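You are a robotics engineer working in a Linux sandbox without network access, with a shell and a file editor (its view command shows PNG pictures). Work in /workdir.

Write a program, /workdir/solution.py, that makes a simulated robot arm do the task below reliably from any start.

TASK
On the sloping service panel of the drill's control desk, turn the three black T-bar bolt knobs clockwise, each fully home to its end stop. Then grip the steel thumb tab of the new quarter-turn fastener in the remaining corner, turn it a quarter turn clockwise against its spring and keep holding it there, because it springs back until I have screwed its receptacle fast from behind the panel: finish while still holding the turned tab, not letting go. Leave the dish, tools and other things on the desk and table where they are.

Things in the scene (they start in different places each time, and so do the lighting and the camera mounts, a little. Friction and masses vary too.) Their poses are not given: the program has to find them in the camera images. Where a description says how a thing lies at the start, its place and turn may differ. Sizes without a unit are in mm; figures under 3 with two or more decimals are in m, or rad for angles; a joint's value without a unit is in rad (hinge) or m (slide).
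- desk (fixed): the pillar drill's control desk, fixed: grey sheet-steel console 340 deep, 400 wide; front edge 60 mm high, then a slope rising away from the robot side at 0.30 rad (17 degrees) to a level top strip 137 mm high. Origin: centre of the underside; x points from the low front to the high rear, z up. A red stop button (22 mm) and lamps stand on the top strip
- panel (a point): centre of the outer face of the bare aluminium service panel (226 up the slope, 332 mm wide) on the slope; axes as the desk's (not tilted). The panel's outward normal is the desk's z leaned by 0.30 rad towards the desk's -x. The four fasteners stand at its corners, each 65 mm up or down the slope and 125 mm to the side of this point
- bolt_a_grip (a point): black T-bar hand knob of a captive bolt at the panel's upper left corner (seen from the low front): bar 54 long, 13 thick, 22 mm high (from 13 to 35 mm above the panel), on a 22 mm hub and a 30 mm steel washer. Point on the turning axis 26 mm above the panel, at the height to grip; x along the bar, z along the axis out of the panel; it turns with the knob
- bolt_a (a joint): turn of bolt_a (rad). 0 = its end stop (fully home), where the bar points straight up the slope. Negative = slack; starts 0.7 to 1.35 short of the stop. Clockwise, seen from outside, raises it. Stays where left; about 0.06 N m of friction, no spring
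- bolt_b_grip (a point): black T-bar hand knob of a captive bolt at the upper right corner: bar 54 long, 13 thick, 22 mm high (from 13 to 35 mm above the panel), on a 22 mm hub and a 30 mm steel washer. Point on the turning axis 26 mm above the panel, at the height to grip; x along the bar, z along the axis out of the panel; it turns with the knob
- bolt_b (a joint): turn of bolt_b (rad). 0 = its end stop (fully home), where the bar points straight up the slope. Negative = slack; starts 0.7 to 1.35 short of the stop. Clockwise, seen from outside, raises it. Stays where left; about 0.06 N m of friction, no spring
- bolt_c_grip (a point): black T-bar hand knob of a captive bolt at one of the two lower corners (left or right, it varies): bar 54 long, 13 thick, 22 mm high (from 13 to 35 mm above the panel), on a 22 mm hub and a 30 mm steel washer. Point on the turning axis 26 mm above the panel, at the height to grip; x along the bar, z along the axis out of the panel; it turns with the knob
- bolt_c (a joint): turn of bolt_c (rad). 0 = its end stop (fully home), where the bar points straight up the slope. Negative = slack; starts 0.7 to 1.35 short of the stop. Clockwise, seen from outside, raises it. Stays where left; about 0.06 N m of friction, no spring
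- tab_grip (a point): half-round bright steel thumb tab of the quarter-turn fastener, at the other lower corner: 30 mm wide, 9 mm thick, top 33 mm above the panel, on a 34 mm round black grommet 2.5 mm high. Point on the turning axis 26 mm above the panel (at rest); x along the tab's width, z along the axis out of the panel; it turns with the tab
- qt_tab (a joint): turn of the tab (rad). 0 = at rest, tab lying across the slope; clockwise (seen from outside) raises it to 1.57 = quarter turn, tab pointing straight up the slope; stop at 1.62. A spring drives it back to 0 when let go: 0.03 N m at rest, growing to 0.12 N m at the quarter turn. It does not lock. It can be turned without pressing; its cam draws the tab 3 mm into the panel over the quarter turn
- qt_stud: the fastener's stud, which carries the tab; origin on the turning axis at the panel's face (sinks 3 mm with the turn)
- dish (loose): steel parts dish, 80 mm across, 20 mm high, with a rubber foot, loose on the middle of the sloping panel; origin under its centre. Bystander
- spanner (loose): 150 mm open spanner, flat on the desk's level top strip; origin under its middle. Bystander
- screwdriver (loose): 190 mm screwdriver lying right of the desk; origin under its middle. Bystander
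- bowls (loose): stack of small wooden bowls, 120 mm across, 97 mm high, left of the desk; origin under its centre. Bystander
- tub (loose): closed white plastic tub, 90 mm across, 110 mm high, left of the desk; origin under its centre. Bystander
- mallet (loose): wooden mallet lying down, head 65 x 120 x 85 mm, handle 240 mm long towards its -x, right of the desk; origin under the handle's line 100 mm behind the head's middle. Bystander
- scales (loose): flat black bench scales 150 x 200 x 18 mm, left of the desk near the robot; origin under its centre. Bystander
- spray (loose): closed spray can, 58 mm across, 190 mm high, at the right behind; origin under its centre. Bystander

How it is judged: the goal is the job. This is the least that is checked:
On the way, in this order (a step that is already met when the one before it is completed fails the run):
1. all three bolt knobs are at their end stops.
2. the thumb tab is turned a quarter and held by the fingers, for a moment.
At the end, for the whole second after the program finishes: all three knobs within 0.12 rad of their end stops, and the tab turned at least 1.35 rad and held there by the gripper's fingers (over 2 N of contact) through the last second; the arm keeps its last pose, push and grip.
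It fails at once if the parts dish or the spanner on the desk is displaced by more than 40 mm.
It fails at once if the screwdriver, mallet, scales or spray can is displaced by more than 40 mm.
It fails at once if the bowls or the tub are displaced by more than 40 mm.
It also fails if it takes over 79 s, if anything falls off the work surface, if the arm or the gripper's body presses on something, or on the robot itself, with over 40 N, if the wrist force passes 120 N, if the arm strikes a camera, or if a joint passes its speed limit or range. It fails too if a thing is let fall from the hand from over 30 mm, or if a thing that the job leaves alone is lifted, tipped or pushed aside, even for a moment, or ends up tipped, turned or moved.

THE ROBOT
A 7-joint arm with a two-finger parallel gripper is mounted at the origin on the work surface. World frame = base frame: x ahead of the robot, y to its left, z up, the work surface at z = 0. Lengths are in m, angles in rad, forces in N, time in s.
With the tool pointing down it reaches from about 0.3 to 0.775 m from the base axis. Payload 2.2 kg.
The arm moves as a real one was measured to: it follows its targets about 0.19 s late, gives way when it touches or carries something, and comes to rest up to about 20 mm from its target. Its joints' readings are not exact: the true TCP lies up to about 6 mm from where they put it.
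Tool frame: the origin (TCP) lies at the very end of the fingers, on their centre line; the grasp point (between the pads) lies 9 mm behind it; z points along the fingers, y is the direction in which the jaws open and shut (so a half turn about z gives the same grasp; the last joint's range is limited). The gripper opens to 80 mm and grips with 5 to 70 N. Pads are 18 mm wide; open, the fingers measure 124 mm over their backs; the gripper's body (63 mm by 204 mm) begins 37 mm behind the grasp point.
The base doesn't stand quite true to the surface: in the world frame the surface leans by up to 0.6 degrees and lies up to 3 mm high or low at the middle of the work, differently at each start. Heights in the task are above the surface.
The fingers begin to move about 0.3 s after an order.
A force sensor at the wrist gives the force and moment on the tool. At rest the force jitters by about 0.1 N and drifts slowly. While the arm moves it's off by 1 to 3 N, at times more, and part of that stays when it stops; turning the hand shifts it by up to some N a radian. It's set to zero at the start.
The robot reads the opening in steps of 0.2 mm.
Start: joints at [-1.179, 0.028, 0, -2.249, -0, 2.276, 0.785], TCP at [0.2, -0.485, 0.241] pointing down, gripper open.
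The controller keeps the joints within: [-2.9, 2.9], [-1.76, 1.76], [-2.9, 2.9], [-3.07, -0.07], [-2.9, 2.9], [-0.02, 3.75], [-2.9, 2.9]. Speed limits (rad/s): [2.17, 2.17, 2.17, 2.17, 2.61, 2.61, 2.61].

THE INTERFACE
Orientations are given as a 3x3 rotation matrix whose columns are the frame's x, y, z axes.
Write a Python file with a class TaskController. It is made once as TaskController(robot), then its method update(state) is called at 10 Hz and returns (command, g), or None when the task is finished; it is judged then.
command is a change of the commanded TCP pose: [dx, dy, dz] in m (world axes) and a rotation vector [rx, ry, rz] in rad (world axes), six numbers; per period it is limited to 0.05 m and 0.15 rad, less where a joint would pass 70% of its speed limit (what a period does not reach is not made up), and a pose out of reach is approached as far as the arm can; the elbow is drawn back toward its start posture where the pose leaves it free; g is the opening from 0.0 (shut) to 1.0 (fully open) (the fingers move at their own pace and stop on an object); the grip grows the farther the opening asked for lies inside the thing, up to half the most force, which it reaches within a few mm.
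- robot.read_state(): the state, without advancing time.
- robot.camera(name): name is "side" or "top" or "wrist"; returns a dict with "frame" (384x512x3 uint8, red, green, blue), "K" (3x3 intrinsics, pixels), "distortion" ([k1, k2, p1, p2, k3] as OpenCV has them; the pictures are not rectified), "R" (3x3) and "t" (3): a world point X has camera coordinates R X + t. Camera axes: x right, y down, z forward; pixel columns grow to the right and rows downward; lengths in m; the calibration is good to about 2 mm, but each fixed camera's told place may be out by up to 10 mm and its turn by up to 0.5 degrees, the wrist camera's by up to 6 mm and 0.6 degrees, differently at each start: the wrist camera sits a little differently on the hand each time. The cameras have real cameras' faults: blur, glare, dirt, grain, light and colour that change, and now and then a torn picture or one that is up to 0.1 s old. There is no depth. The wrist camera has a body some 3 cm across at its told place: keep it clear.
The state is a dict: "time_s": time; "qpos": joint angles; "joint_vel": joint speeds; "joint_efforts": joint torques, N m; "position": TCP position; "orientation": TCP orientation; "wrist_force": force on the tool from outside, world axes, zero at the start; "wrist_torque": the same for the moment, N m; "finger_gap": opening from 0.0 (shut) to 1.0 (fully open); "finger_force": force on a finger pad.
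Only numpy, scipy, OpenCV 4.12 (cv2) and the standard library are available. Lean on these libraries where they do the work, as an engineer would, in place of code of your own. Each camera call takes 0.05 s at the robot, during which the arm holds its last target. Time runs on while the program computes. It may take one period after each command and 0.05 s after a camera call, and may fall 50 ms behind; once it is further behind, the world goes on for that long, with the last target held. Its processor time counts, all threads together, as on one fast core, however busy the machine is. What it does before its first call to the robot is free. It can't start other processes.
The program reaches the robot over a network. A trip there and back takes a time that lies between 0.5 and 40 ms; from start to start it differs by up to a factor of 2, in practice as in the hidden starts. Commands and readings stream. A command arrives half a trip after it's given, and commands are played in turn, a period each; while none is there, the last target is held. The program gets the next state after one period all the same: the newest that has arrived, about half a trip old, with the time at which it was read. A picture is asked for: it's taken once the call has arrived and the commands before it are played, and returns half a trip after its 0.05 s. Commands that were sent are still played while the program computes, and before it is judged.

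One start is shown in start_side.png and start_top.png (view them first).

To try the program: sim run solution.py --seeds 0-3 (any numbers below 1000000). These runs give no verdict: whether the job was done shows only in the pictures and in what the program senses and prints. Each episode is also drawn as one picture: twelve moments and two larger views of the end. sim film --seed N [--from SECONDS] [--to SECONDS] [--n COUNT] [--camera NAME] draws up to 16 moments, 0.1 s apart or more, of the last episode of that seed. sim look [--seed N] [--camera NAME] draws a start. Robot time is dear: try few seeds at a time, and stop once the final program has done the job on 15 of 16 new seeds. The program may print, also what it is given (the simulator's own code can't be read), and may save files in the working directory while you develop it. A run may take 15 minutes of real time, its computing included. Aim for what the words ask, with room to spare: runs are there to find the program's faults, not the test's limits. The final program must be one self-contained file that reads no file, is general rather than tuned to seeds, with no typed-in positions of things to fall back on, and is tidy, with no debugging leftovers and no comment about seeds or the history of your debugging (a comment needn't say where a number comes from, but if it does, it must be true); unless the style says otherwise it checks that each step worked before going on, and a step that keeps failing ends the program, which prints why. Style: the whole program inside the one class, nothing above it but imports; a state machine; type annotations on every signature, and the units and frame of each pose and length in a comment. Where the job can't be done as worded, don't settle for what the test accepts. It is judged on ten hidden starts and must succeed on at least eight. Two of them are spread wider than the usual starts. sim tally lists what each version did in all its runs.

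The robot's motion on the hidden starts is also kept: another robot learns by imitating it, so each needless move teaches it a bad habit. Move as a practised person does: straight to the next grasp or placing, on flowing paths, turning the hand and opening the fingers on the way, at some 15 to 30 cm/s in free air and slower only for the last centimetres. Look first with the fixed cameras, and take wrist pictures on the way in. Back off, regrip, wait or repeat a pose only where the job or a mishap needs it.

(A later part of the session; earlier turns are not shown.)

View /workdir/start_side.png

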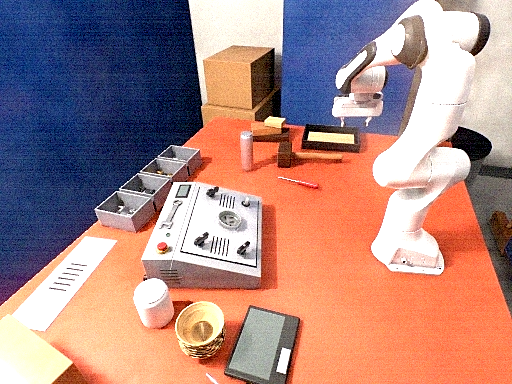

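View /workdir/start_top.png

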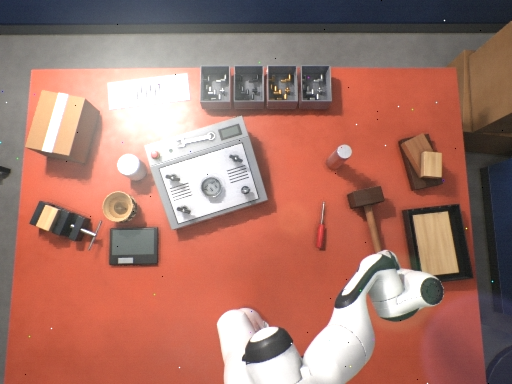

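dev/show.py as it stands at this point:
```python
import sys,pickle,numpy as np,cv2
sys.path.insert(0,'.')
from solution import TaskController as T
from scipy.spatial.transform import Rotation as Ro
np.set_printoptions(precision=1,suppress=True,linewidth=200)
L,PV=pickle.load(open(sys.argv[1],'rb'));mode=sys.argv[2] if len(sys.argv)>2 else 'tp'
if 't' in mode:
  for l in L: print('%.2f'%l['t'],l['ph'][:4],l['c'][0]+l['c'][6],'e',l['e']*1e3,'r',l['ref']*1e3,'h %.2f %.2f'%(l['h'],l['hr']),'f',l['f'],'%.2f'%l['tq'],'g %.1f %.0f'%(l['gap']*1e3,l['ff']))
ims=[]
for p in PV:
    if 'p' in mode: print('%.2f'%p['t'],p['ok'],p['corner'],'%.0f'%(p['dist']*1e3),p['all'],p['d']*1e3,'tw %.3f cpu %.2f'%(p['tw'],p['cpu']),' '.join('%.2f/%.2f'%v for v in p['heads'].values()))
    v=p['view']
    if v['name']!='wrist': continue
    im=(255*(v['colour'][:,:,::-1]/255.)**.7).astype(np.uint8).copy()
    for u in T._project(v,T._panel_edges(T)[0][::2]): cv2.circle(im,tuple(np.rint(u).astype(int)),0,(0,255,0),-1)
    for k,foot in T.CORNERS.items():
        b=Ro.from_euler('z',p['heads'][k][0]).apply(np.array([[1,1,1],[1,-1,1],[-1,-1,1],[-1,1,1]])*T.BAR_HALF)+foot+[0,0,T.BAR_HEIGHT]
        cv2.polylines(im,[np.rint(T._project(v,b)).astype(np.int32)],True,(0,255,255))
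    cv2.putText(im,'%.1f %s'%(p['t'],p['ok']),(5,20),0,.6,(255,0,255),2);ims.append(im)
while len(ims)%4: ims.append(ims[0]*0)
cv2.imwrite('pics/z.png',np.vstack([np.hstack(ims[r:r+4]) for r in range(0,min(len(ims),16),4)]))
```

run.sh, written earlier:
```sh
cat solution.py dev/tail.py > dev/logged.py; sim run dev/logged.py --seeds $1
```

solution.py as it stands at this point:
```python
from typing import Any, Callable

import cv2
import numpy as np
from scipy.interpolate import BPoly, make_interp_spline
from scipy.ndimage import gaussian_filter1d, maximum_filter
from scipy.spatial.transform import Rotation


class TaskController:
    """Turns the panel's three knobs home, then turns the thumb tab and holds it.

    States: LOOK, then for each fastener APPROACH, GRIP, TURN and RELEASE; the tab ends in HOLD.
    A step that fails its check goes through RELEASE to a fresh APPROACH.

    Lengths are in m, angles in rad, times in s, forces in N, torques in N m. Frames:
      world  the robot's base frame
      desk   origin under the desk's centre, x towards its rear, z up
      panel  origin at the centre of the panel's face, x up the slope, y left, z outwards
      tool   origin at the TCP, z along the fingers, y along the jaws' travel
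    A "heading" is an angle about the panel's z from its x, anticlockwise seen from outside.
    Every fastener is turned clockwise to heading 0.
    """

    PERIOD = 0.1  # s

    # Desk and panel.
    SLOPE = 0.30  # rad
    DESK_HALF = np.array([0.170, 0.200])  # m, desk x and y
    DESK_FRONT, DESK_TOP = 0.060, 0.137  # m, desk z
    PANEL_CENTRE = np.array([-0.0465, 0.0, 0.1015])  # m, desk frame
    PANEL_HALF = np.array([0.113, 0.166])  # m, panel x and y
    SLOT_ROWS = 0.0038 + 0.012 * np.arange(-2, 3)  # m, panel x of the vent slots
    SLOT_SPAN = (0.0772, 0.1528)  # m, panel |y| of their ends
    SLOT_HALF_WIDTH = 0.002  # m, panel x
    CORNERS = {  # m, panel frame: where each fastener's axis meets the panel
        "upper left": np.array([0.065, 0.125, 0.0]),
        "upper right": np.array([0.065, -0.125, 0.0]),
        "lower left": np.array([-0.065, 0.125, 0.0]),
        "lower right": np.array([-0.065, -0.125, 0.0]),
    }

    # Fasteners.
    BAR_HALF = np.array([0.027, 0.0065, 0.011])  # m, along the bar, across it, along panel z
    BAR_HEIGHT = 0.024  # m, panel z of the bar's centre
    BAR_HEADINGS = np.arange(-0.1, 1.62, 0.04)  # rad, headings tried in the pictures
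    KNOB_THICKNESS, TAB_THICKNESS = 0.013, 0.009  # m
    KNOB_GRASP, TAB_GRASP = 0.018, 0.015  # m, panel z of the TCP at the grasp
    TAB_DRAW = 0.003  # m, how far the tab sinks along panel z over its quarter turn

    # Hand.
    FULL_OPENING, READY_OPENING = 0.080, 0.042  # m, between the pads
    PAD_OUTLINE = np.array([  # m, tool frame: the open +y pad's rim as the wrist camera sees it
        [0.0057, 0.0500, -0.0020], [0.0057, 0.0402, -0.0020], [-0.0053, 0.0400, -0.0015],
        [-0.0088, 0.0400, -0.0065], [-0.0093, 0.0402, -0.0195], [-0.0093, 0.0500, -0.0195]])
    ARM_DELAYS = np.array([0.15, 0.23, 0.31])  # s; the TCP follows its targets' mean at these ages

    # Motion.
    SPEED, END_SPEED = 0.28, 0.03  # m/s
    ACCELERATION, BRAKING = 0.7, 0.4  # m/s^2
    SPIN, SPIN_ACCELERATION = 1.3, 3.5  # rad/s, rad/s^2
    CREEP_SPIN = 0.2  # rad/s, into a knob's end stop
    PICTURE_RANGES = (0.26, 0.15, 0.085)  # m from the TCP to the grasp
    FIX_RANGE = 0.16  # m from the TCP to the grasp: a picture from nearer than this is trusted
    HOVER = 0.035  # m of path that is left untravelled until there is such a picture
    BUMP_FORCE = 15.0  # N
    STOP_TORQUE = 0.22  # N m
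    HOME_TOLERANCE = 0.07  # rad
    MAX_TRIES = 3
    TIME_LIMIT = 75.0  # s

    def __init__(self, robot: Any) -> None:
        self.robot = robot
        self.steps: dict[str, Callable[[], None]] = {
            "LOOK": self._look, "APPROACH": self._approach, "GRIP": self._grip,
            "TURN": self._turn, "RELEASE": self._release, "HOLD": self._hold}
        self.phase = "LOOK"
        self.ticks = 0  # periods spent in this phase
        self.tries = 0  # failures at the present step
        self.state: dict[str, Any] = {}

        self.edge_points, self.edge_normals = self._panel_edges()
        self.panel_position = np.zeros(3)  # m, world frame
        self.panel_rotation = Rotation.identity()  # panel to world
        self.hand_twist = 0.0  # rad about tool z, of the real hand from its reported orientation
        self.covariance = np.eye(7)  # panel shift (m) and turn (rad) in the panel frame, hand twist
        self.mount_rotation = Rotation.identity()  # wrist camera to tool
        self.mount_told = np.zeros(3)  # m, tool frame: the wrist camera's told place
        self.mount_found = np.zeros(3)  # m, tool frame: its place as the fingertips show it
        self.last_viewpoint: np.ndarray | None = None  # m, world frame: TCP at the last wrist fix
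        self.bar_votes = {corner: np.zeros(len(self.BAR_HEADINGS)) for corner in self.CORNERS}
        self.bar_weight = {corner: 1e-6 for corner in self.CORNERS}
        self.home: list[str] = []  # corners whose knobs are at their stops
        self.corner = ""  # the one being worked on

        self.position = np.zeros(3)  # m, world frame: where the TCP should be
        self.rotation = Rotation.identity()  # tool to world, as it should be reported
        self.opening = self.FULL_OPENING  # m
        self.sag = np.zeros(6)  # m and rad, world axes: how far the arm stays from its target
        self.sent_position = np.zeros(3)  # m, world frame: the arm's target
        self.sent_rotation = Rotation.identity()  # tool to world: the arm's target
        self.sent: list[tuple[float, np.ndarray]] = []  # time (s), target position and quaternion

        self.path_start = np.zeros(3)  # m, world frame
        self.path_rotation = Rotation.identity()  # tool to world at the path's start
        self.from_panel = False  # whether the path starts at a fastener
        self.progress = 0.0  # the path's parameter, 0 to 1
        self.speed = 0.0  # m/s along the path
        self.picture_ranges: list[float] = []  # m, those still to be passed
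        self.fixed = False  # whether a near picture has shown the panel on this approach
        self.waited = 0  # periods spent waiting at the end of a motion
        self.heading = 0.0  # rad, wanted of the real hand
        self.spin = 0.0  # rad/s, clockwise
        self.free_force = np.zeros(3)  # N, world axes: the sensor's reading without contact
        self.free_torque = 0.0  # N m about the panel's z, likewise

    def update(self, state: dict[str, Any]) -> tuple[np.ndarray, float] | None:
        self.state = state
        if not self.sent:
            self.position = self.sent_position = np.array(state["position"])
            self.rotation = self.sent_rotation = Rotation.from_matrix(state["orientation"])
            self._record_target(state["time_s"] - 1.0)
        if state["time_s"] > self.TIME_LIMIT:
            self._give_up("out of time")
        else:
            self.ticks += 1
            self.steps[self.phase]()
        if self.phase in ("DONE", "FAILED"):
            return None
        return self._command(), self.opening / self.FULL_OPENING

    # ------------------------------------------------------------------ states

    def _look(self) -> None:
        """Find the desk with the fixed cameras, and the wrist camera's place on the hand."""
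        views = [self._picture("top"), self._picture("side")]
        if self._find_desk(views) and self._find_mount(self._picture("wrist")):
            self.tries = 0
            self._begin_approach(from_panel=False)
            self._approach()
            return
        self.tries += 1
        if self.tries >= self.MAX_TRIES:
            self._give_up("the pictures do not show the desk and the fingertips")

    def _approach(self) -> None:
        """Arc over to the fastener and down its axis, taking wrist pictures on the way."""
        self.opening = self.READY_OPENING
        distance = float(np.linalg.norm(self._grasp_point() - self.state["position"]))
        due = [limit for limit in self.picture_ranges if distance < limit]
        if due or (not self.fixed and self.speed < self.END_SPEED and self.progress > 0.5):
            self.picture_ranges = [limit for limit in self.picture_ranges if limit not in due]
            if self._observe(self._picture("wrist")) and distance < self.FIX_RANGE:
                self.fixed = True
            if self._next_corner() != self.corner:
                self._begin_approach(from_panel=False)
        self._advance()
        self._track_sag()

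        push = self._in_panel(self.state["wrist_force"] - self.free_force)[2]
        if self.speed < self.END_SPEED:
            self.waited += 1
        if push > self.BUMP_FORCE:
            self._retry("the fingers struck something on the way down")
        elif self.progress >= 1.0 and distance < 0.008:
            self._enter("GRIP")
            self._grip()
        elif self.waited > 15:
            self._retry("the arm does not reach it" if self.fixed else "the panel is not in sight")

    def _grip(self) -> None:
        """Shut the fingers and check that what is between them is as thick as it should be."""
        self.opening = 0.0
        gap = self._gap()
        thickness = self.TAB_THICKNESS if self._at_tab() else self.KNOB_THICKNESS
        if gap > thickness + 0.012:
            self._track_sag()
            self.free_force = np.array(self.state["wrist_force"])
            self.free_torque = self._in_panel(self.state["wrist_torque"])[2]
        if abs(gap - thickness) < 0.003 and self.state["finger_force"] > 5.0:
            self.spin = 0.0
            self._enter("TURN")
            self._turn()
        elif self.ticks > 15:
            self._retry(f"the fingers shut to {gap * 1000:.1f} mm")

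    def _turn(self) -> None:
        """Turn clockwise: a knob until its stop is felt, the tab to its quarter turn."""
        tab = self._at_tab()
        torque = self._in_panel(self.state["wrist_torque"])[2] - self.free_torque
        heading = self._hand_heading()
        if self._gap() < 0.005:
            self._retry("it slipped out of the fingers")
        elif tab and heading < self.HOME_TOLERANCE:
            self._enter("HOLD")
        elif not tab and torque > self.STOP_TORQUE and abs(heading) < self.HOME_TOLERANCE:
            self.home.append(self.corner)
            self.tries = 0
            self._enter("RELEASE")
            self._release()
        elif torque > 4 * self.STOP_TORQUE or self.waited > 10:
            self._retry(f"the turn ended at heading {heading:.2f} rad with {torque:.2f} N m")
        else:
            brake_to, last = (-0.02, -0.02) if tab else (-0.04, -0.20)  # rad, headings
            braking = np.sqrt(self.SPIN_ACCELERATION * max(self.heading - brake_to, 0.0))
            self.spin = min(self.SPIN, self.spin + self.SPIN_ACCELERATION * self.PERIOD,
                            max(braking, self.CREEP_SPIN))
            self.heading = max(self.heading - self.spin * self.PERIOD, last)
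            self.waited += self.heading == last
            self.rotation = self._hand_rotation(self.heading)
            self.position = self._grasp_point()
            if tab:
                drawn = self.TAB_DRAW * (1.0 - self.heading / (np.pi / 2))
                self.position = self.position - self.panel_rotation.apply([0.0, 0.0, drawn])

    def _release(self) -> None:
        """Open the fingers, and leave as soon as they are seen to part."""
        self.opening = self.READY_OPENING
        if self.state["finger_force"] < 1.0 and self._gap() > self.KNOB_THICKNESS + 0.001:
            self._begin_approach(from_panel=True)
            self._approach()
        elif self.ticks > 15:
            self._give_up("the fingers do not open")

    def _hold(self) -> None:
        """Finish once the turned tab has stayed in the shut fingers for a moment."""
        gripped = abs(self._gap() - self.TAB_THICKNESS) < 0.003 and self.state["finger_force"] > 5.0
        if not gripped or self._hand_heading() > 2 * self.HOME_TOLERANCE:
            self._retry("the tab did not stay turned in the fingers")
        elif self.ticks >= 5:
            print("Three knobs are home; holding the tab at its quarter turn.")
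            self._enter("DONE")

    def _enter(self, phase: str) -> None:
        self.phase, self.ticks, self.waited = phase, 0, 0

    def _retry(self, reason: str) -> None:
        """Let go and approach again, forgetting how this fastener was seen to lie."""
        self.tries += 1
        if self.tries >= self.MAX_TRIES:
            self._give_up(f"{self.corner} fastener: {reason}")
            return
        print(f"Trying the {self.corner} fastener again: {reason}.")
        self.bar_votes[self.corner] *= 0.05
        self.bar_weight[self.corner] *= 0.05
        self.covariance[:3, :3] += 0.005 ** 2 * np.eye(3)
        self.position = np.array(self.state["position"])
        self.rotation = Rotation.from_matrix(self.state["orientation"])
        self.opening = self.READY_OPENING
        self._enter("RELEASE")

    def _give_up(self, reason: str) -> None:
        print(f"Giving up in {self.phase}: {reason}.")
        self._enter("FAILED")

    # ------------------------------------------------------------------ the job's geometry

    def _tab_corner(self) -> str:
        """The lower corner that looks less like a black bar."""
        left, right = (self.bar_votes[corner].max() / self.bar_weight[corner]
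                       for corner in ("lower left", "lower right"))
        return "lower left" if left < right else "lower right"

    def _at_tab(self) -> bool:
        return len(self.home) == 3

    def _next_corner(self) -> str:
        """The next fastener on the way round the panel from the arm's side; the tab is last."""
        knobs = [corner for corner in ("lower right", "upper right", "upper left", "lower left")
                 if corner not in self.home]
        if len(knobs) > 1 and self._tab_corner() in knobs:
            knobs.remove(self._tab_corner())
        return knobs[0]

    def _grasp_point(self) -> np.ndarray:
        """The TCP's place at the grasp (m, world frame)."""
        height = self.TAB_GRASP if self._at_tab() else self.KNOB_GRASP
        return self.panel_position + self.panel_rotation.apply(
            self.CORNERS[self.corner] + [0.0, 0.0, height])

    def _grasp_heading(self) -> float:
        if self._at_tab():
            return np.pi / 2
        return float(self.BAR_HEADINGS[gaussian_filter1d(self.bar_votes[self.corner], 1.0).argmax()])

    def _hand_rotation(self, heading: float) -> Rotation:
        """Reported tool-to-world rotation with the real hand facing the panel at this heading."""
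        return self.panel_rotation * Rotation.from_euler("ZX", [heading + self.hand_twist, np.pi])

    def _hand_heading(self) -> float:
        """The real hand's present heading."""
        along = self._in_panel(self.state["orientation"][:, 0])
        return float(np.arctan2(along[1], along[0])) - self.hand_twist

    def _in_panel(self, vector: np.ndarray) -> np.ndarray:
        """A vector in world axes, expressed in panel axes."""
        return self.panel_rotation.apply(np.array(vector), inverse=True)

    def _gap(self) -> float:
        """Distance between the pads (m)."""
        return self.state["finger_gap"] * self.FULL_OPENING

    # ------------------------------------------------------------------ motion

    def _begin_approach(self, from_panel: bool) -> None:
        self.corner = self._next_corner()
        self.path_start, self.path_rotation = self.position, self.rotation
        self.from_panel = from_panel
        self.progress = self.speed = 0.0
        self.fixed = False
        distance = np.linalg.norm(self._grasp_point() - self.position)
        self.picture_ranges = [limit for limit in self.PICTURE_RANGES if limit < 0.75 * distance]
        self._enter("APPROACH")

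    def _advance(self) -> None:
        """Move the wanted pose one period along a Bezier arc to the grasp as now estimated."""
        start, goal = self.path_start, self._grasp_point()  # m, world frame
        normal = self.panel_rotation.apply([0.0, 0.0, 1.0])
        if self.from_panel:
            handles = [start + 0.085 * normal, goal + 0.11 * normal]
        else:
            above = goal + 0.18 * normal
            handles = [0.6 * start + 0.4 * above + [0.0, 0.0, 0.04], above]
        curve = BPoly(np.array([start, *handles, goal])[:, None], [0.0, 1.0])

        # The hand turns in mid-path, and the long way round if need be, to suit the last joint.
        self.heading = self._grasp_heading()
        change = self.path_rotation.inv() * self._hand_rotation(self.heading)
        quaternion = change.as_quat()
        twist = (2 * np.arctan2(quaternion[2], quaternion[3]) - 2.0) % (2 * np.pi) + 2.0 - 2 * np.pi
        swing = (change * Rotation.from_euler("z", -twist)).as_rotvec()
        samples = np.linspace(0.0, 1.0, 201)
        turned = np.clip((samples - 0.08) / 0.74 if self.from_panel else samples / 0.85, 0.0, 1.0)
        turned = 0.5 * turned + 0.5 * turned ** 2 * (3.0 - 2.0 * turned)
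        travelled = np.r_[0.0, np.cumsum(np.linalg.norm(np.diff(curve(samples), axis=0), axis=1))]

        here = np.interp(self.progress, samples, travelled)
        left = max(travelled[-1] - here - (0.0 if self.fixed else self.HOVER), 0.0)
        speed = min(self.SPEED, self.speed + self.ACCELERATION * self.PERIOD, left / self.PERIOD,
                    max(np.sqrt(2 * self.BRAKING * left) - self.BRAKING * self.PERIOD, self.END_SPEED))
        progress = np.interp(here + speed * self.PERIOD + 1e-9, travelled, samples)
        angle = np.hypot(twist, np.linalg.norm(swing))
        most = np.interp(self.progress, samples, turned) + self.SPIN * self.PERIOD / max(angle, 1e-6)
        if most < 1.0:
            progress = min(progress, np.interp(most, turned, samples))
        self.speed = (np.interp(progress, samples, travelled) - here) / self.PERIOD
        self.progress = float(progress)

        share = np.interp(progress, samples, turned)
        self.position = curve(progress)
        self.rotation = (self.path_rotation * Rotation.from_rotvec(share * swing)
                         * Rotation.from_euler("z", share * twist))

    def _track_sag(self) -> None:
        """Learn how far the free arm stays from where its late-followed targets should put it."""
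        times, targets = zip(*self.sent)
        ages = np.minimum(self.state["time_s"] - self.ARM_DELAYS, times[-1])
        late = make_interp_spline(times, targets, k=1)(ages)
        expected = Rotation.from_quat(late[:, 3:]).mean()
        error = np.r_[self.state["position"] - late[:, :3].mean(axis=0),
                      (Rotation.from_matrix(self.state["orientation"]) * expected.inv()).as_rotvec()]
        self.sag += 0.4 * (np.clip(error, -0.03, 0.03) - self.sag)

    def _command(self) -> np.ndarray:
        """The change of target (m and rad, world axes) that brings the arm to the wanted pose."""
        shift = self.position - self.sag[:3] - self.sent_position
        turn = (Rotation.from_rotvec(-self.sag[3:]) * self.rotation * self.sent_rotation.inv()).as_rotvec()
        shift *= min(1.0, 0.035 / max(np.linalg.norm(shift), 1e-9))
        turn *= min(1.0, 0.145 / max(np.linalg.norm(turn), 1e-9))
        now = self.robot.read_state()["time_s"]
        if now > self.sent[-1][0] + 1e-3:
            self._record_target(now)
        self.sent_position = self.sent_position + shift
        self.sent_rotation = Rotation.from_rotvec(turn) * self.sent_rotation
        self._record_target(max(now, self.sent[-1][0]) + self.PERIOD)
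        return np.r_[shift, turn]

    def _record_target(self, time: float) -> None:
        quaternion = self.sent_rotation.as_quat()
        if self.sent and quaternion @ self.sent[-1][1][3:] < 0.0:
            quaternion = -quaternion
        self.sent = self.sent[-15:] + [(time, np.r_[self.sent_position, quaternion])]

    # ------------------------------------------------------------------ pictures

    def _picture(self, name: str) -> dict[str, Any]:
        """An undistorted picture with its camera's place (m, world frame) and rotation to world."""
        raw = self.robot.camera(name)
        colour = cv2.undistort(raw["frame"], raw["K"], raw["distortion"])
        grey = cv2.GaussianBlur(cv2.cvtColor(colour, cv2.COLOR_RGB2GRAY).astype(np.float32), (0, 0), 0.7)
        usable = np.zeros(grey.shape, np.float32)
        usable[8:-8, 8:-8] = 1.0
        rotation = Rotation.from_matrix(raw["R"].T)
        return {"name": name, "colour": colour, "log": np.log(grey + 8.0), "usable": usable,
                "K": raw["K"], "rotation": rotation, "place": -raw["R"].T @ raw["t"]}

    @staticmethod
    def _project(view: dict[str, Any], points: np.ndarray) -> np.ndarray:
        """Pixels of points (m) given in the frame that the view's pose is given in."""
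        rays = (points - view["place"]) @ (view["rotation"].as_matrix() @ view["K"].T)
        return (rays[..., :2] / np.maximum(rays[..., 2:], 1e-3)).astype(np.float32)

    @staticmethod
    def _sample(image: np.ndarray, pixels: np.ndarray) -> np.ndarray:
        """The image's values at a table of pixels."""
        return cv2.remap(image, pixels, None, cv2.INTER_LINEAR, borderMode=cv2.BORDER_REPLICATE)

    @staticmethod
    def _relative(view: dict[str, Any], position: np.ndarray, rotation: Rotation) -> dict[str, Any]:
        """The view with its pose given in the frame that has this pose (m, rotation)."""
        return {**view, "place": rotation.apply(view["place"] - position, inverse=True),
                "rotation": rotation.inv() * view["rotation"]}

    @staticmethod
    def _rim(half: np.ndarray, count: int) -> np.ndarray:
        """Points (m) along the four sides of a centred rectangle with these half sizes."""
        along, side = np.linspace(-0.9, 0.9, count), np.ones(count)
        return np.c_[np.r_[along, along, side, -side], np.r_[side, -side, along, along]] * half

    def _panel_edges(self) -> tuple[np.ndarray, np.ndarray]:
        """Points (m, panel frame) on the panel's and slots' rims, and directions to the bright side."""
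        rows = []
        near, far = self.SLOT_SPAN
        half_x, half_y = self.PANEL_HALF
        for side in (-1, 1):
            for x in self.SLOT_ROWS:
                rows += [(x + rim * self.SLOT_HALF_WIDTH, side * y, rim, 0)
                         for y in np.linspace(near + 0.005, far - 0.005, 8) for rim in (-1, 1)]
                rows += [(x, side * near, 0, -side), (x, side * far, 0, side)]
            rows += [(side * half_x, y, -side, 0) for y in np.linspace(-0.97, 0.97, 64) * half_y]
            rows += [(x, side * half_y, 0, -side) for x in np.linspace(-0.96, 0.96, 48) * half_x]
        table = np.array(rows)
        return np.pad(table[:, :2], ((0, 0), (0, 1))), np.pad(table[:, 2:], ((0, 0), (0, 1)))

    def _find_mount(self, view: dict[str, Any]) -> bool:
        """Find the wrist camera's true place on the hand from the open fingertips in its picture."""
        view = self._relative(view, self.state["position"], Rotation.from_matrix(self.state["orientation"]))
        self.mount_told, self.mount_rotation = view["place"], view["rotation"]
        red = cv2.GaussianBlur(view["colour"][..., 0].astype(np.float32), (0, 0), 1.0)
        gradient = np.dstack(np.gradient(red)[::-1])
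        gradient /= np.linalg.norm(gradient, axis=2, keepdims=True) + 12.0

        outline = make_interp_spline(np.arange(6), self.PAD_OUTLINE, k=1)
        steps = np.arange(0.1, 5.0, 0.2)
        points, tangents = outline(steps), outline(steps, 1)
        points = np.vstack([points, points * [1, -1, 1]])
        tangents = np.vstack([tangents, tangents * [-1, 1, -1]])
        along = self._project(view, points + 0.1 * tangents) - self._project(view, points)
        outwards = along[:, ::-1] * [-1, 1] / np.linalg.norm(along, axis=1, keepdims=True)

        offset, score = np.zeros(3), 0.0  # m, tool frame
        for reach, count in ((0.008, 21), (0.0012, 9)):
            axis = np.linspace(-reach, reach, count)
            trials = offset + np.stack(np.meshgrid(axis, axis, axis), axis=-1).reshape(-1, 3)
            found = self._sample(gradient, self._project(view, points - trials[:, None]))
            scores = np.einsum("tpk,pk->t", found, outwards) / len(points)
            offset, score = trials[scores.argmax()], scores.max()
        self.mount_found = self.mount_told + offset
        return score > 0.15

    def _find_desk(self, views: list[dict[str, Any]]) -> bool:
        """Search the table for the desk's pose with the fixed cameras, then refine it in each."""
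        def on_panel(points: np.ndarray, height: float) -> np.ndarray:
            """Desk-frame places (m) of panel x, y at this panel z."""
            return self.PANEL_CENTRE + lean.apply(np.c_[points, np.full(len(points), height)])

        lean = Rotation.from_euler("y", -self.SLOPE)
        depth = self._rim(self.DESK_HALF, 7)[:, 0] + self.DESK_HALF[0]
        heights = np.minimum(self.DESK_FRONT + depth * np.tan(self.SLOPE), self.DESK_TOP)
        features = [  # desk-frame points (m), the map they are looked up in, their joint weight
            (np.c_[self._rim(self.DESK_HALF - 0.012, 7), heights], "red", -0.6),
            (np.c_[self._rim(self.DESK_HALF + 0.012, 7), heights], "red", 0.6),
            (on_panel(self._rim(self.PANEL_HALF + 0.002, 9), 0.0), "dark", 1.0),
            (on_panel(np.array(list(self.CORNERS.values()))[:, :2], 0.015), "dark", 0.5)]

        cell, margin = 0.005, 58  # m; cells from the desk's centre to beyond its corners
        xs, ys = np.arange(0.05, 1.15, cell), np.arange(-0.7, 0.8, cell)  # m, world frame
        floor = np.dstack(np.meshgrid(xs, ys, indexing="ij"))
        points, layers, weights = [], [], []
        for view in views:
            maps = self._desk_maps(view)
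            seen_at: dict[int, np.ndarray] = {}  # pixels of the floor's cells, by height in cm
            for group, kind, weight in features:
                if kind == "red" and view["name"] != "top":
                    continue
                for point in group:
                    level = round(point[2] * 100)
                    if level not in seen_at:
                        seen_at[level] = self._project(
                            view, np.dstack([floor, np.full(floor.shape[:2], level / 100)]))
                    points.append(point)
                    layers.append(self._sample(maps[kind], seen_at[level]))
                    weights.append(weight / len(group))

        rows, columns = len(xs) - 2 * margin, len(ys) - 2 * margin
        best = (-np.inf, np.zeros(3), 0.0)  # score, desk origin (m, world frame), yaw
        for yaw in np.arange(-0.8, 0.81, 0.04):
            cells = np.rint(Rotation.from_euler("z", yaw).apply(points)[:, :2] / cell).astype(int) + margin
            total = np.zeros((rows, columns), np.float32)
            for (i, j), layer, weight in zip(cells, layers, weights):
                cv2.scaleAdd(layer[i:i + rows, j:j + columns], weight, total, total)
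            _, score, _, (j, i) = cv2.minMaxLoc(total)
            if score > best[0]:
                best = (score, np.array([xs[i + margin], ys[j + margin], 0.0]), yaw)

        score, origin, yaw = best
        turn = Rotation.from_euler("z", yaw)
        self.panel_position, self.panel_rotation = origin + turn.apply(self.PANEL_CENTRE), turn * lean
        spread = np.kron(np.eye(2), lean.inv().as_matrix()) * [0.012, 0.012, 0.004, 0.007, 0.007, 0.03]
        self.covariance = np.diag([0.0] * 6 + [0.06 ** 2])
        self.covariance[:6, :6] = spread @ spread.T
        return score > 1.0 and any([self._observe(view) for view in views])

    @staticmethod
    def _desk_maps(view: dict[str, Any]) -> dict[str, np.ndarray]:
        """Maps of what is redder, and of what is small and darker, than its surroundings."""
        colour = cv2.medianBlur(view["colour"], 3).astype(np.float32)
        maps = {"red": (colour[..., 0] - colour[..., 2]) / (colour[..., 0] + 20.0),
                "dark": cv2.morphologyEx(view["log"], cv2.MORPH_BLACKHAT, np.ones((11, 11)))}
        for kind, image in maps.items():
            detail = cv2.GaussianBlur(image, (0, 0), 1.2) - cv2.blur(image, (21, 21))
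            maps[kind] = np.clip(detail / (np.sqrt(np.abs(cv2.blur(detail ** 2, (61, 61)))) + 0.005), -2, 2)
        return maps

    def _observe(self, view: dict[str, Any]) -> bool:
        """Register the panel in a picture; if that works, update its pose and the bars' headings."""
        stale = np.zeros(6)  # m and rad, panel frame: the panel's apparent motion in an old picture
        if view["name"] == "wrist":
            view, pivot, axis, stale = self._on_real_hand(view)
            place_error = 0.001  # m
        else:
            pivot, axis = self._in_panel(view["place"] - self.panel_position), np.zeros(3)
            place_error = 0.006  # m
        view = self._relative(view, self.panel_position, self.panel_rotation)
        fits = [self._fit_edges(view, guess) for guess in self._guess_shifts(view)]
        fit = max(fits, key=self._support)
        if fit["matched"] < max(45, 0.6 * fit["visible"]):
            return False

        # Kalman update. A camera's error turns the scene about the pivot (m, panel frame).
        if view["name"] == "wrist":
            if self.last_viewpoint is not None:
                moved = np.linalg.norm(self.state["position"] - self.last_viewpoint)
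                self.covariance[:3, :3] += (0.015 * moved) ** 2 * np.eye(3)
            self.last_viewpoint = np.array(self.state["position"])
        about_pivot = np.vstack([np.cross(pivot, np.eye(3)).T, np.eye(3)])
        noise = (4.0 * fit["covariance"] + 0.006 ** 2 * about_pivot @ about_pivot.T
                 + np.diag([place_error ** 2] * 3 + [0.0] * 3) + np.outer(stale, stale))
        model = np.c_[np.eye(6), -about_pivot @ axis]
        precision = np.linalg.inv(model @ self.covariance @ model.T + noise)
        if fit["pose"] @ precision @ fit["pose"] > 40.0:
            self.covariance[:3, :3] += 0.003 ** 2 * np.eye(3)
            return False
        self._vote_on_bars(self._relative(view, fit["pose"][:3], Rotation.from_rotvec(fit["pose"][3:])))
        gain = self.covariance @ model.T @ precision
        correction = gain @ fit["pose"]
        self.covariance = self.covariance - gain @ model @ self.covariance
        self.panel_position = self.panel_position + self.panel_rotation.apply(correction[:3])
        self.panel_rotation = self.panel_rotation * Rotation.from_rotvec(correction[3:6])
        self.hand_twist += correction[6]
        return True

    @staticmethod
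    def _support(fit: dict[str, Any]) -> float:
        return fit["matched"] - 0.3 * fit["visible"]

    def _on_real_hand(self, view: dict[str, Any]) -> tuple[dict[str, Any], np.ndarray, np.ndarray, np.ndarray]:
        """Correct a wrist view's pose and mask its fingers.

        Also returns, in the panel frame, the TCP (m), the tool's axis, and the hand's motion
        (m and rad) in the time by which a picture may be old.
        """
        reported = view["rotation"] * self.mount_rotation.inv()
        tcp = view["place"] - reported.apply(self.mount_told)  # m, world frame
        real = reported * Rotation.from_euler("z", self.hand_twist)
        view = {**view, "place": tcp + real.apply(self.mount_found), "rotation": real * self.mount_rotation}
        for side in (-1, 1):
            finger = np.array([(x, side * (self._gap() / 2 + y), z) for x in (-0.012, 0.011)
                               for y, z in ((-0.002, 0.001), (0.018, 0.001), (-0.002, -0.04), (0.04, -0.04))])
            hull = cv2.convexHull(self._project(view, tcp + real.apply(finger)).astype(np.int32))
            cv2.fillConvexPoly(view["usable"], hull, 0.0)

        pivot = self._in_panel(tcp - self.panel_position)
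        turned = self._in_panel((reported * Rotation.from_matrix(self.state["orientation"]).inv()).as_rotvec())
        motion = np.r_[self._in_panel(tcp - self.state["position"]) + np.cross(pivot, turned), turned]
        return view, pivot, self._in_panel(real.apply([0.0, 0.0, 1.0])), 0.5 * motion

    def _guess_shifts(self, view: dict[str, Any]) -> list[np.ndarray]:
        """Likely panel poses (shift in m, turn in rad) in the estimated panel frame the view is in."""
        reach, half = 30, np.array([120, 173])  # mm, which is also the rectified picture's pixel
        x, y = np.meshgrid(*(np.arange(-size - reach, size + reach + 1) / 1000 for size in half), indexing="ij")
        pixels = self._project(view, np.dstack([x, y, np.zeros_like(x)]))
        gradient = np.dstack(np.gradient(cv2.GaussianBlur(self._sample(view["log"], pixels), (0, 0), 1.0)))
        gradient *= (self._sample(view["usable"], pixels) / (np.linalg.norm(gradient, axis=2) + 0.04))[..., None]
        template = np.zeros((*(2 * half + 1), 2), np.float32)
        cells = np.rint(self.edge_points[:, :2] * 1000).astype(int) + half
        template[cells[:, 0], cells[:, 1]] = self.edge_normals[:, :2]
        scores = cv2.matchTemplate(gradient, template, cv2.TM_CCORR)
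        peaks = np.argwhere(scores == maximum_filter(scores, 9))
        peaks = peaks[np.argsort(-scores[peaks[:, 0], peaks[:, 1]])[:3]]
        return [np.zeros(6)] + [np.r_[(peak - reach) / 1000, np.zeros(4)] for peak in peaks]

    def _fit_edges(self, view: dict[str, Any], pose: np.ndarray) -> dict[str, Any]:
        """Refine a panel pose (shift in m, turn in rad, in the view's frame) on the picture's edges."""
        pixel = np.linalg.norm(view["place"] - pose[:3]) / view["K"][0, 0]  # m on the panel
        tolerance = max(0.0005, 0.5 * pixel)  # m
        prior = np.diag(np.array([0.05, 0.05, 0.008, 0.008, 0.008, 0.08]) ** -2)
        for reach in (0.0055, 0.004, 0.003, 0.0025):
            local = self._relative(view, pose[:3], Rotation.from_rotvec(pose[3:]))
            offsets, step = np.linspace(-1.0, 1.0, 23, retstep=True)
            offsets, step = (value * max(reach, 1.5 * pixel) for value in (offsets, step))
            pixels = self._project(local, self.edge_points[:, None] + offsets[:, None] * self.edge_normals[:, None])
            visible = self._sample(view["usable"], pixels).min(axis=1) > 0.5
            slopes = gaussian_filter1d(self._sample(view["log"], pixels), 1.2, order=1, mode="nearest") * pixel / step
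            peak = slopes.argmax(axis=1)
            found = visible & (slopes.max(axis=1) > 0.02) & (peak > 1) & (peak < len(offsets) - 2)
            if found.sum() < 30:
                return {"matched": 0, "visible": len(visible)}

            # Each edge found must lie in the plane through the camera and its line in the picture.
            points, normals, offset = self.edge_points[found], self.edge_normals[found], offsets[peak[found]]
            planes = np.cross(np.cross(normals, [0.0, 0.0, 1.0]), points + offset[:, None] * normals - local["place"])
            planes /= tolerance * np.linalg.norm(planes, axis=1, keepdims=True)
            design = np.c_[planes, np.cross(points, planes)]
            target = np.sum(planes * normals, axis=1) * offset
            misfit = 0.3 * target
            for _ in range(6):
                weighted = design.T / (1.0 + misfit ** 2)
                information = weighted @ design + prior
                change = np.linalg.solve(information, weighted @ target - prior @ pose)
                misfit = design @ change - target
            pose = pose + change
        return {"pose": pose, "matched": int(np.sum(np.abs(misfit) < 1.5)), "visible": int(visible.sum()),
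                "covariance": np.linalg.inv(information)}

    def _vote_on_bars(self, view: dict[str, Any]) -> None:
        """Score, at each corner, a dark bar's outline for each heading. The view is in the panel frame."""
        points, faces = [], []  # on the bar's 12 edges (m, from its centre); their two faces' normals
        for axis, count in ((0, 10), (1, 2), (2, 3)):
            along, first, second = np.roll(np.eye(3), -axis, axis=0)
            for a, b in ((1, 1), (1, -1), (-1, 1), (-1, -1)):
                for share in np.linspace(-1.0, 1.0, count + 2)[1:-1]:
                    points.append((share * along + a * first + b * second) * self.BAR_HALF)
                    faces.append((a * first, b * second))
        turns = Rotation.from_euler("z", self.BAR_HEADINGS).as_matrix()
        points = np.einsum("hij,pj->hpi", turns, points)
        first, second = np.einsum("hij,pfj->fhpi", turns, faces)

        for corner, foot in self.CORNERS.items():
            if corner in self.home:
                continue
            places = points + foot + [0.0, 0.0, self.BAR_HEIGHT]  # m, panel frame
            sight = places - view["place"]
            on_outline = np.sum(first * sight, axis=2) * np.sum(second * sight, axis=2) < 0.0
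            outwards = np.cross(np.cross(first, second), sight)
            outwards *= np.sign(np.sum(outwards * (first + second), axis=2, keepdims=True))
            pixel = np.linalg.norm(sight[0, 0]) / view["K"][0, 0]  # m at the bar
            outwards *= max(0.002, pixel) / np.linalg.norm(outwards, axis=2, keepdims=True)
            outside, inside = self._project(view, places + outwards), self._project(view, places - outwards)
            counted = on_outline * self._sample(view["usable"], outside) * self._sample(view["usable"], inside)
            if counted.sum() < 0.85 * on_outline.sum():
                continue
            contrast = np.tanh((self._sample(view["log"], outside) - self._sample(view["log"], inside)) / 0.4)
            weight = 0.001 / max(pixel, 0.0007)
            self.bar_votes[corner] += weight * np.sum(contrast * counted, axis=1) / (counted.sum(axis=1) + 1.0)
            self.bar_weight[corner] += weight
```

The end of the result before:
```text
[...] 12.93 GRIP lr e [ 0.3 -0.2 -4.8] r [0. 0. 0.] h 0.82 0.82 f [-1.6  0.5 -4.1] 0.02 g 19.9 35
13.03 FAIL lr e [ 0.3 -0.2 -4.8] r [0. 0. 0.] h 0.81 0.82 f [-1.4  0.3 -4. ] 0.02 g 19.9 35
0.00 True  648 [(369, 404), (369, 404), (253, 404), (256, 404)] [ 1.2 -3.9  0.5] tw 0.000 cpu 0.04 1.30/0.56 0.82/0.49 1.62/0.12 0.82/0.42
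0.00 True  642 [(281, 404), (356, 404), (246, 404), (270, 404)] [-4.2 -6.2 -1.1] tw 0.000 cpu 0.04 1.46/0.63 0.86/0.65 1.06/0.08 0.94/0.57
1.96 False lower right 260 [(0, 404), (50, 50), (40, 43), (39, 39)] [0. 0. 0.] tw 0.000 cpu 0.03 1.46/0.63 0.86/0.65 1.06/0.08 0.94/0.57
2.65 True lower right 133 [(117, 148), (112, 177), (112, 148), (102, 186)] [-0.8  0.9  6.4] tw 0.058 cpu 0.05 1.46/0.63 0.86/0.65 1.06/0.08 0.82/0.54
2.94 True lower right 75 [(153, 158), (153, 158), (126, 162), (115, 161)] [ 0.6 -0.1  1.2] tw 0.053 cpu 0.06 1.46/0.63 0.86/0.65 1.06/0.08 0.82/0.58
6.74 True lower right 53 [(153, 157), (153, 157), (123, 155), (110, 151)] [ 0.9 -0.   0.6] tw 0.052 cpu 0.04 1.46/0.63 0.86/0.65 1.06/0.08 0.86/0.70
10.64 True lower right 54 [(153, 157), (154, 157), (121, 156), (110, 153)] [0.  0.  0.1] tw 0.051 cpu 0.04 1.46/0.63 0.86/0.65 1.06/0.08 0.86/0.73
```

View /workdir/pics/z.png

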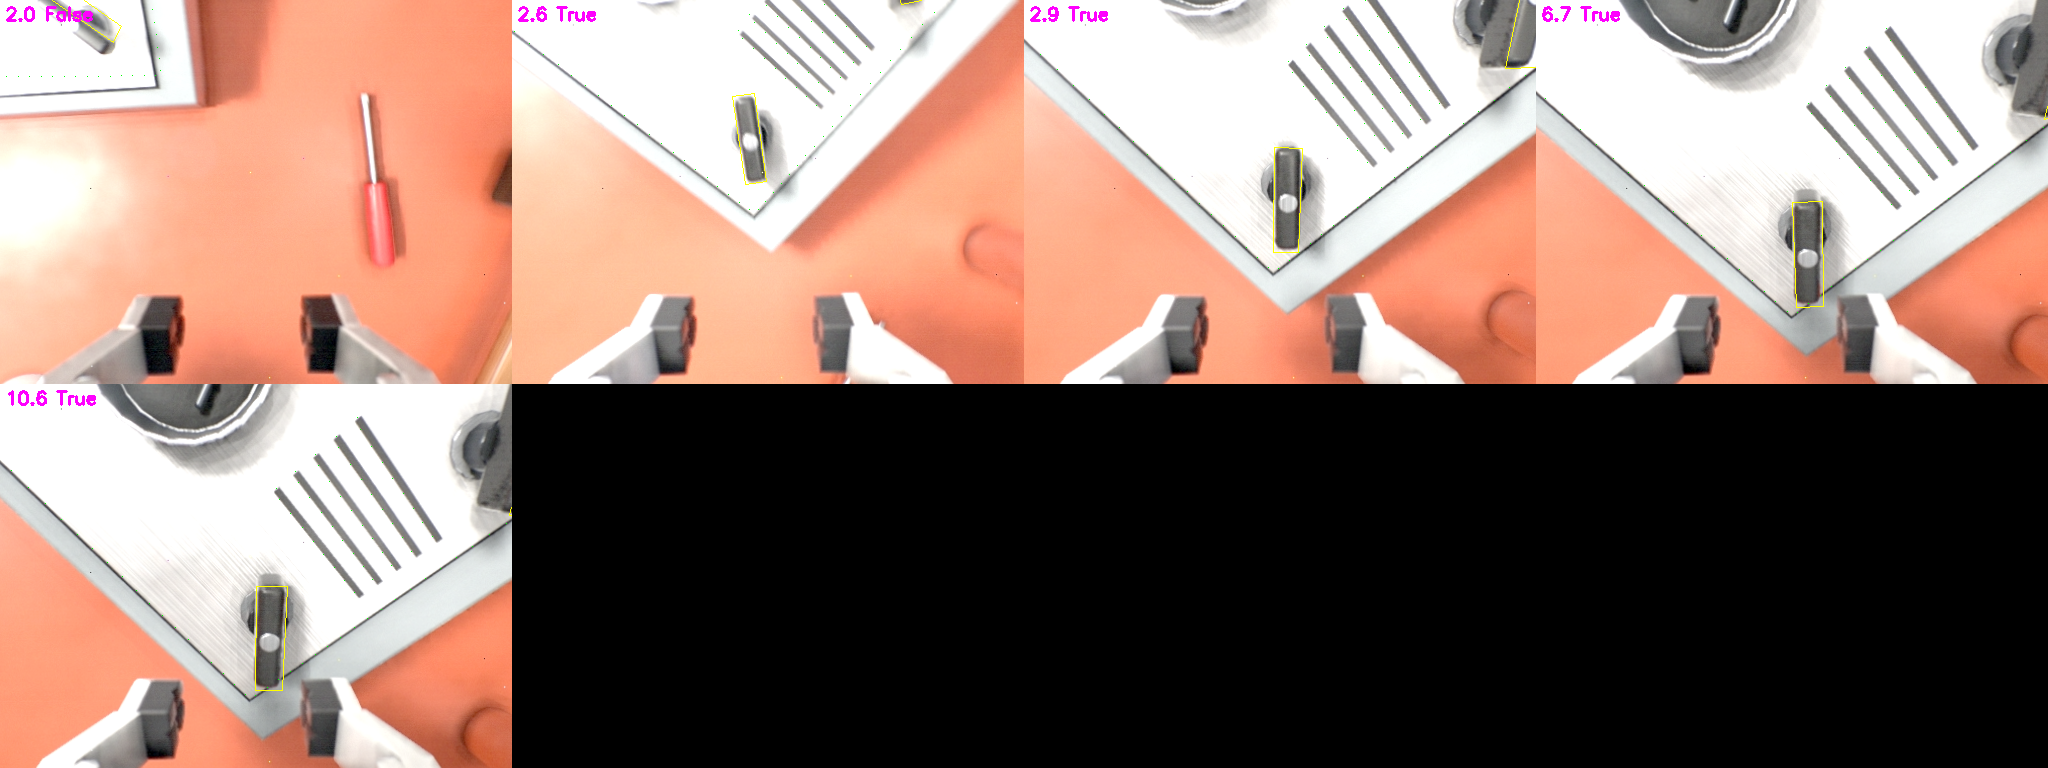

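```bash
cd /workdir; python3 - <<'E'
s=open('solution.py').read()
s=s.replace('''        self.sag += 0.4 * (np.clip(error, -0.03, 0.03) - self.sag)
''','''
        # A fast arm's error is mostly lag, above all along its way, and is not learnt.
        velocity = (late[0, :3] - late[-1, :3]) / np.ptp(self.ARM_DELAYS)  # m/s, world axes
        spin = 2 * np.linalg.norm(late[0, 3:] - late[-1, 3:]) / np.ptp(self.ARM_DELAYS)  # rad/s
        gain = 0.3 / (1.0 + velocity @ velocity / 0.1 ** 2 + (spin / 0.4) ** 2)
        change = gain * (np.clip(error, -0.03, 0.03) - self.sag)
        change[:3] -= velocity * (velocity @ change[:3]) / (velocity @ velocity + 0.015 ** 2)
        self.sag += change
''')
s=s.replace("= 0.018, 0.015","= 0.0205, 0.016").replace("(0.26, 0.15, 0.085)","(0.20, 0.13, 0.075)")
s=s.replace("self.ACCELERATION, BRAKING","").replace("= 0.7, 0.4 ","= 0.7, 0.3 ")
open('solution.py','w').write(s)
E
sh dev/run.sh 0 | tee out.txt; python3 dev/show.py $(grep -o '/workdir/data/r[0-9]*.pkl' out.txt)
```

View /workdir/pics/z.png

```text
seed 0: stopped at 0.47 s: the program stopped with an error, or used up its computing time (0.47 s, 0.21 s of it while the program computed)
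  peaks (forces smoothed over 0.04 s; joint_speed as a share of its limit): {'wrist_N': 0.08, 'joint_speed': 0.0}
  printed:
    Traceback (most recent call last):
      File "/workdir/dev/logged.py", line 695, in update
        o=super().update(st)
      File "/workdir/dev/logged.py", line 127, in update
        self.steps[self.phase]()
        ~~~~~~~~~~~~~~~~~~~~~~^^
      File "/workdir/dev/logged.py", line 140, in _look
        self._approach()
        ~~~~~~~~~~~~~~^^
      File "/workdir/dev/logged.py", line 158, in _approach
        self._track_sag()
        ~~~~~~~~~~~~~~~^^
      File "/workdir/dev/logged.py", line 359, in _track_sag
        expected = Rotation.from_quat(late[:, 3:]).mean()
                   ~~~~~~~~~~~~~~~~~~^^^^^^^^^^^^^
      File "scipy/spatial/transform/_rotation.pyx", line 1012, in scipy.spatial.transform._rotation.Rotation.from_quat
      File "scipy/spatial/transform/_rotation.pyx", line 870, in scipy.spatial.transform._rotation.Rotation.__init__
    ValueError: Found zero norm quaternions in `quat`.
1 run
Traceback (most recent call last):
  File "/workdir/dev/show.py", line 6, in <module>
    L,PV=pickle.load(open(sys.argv[1],'rb'));mode=sys.argv[2] if len(sys.argv)>2 else 'tp'
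                          ~~~~~~~~^^^
IndexError: list index out of range
```

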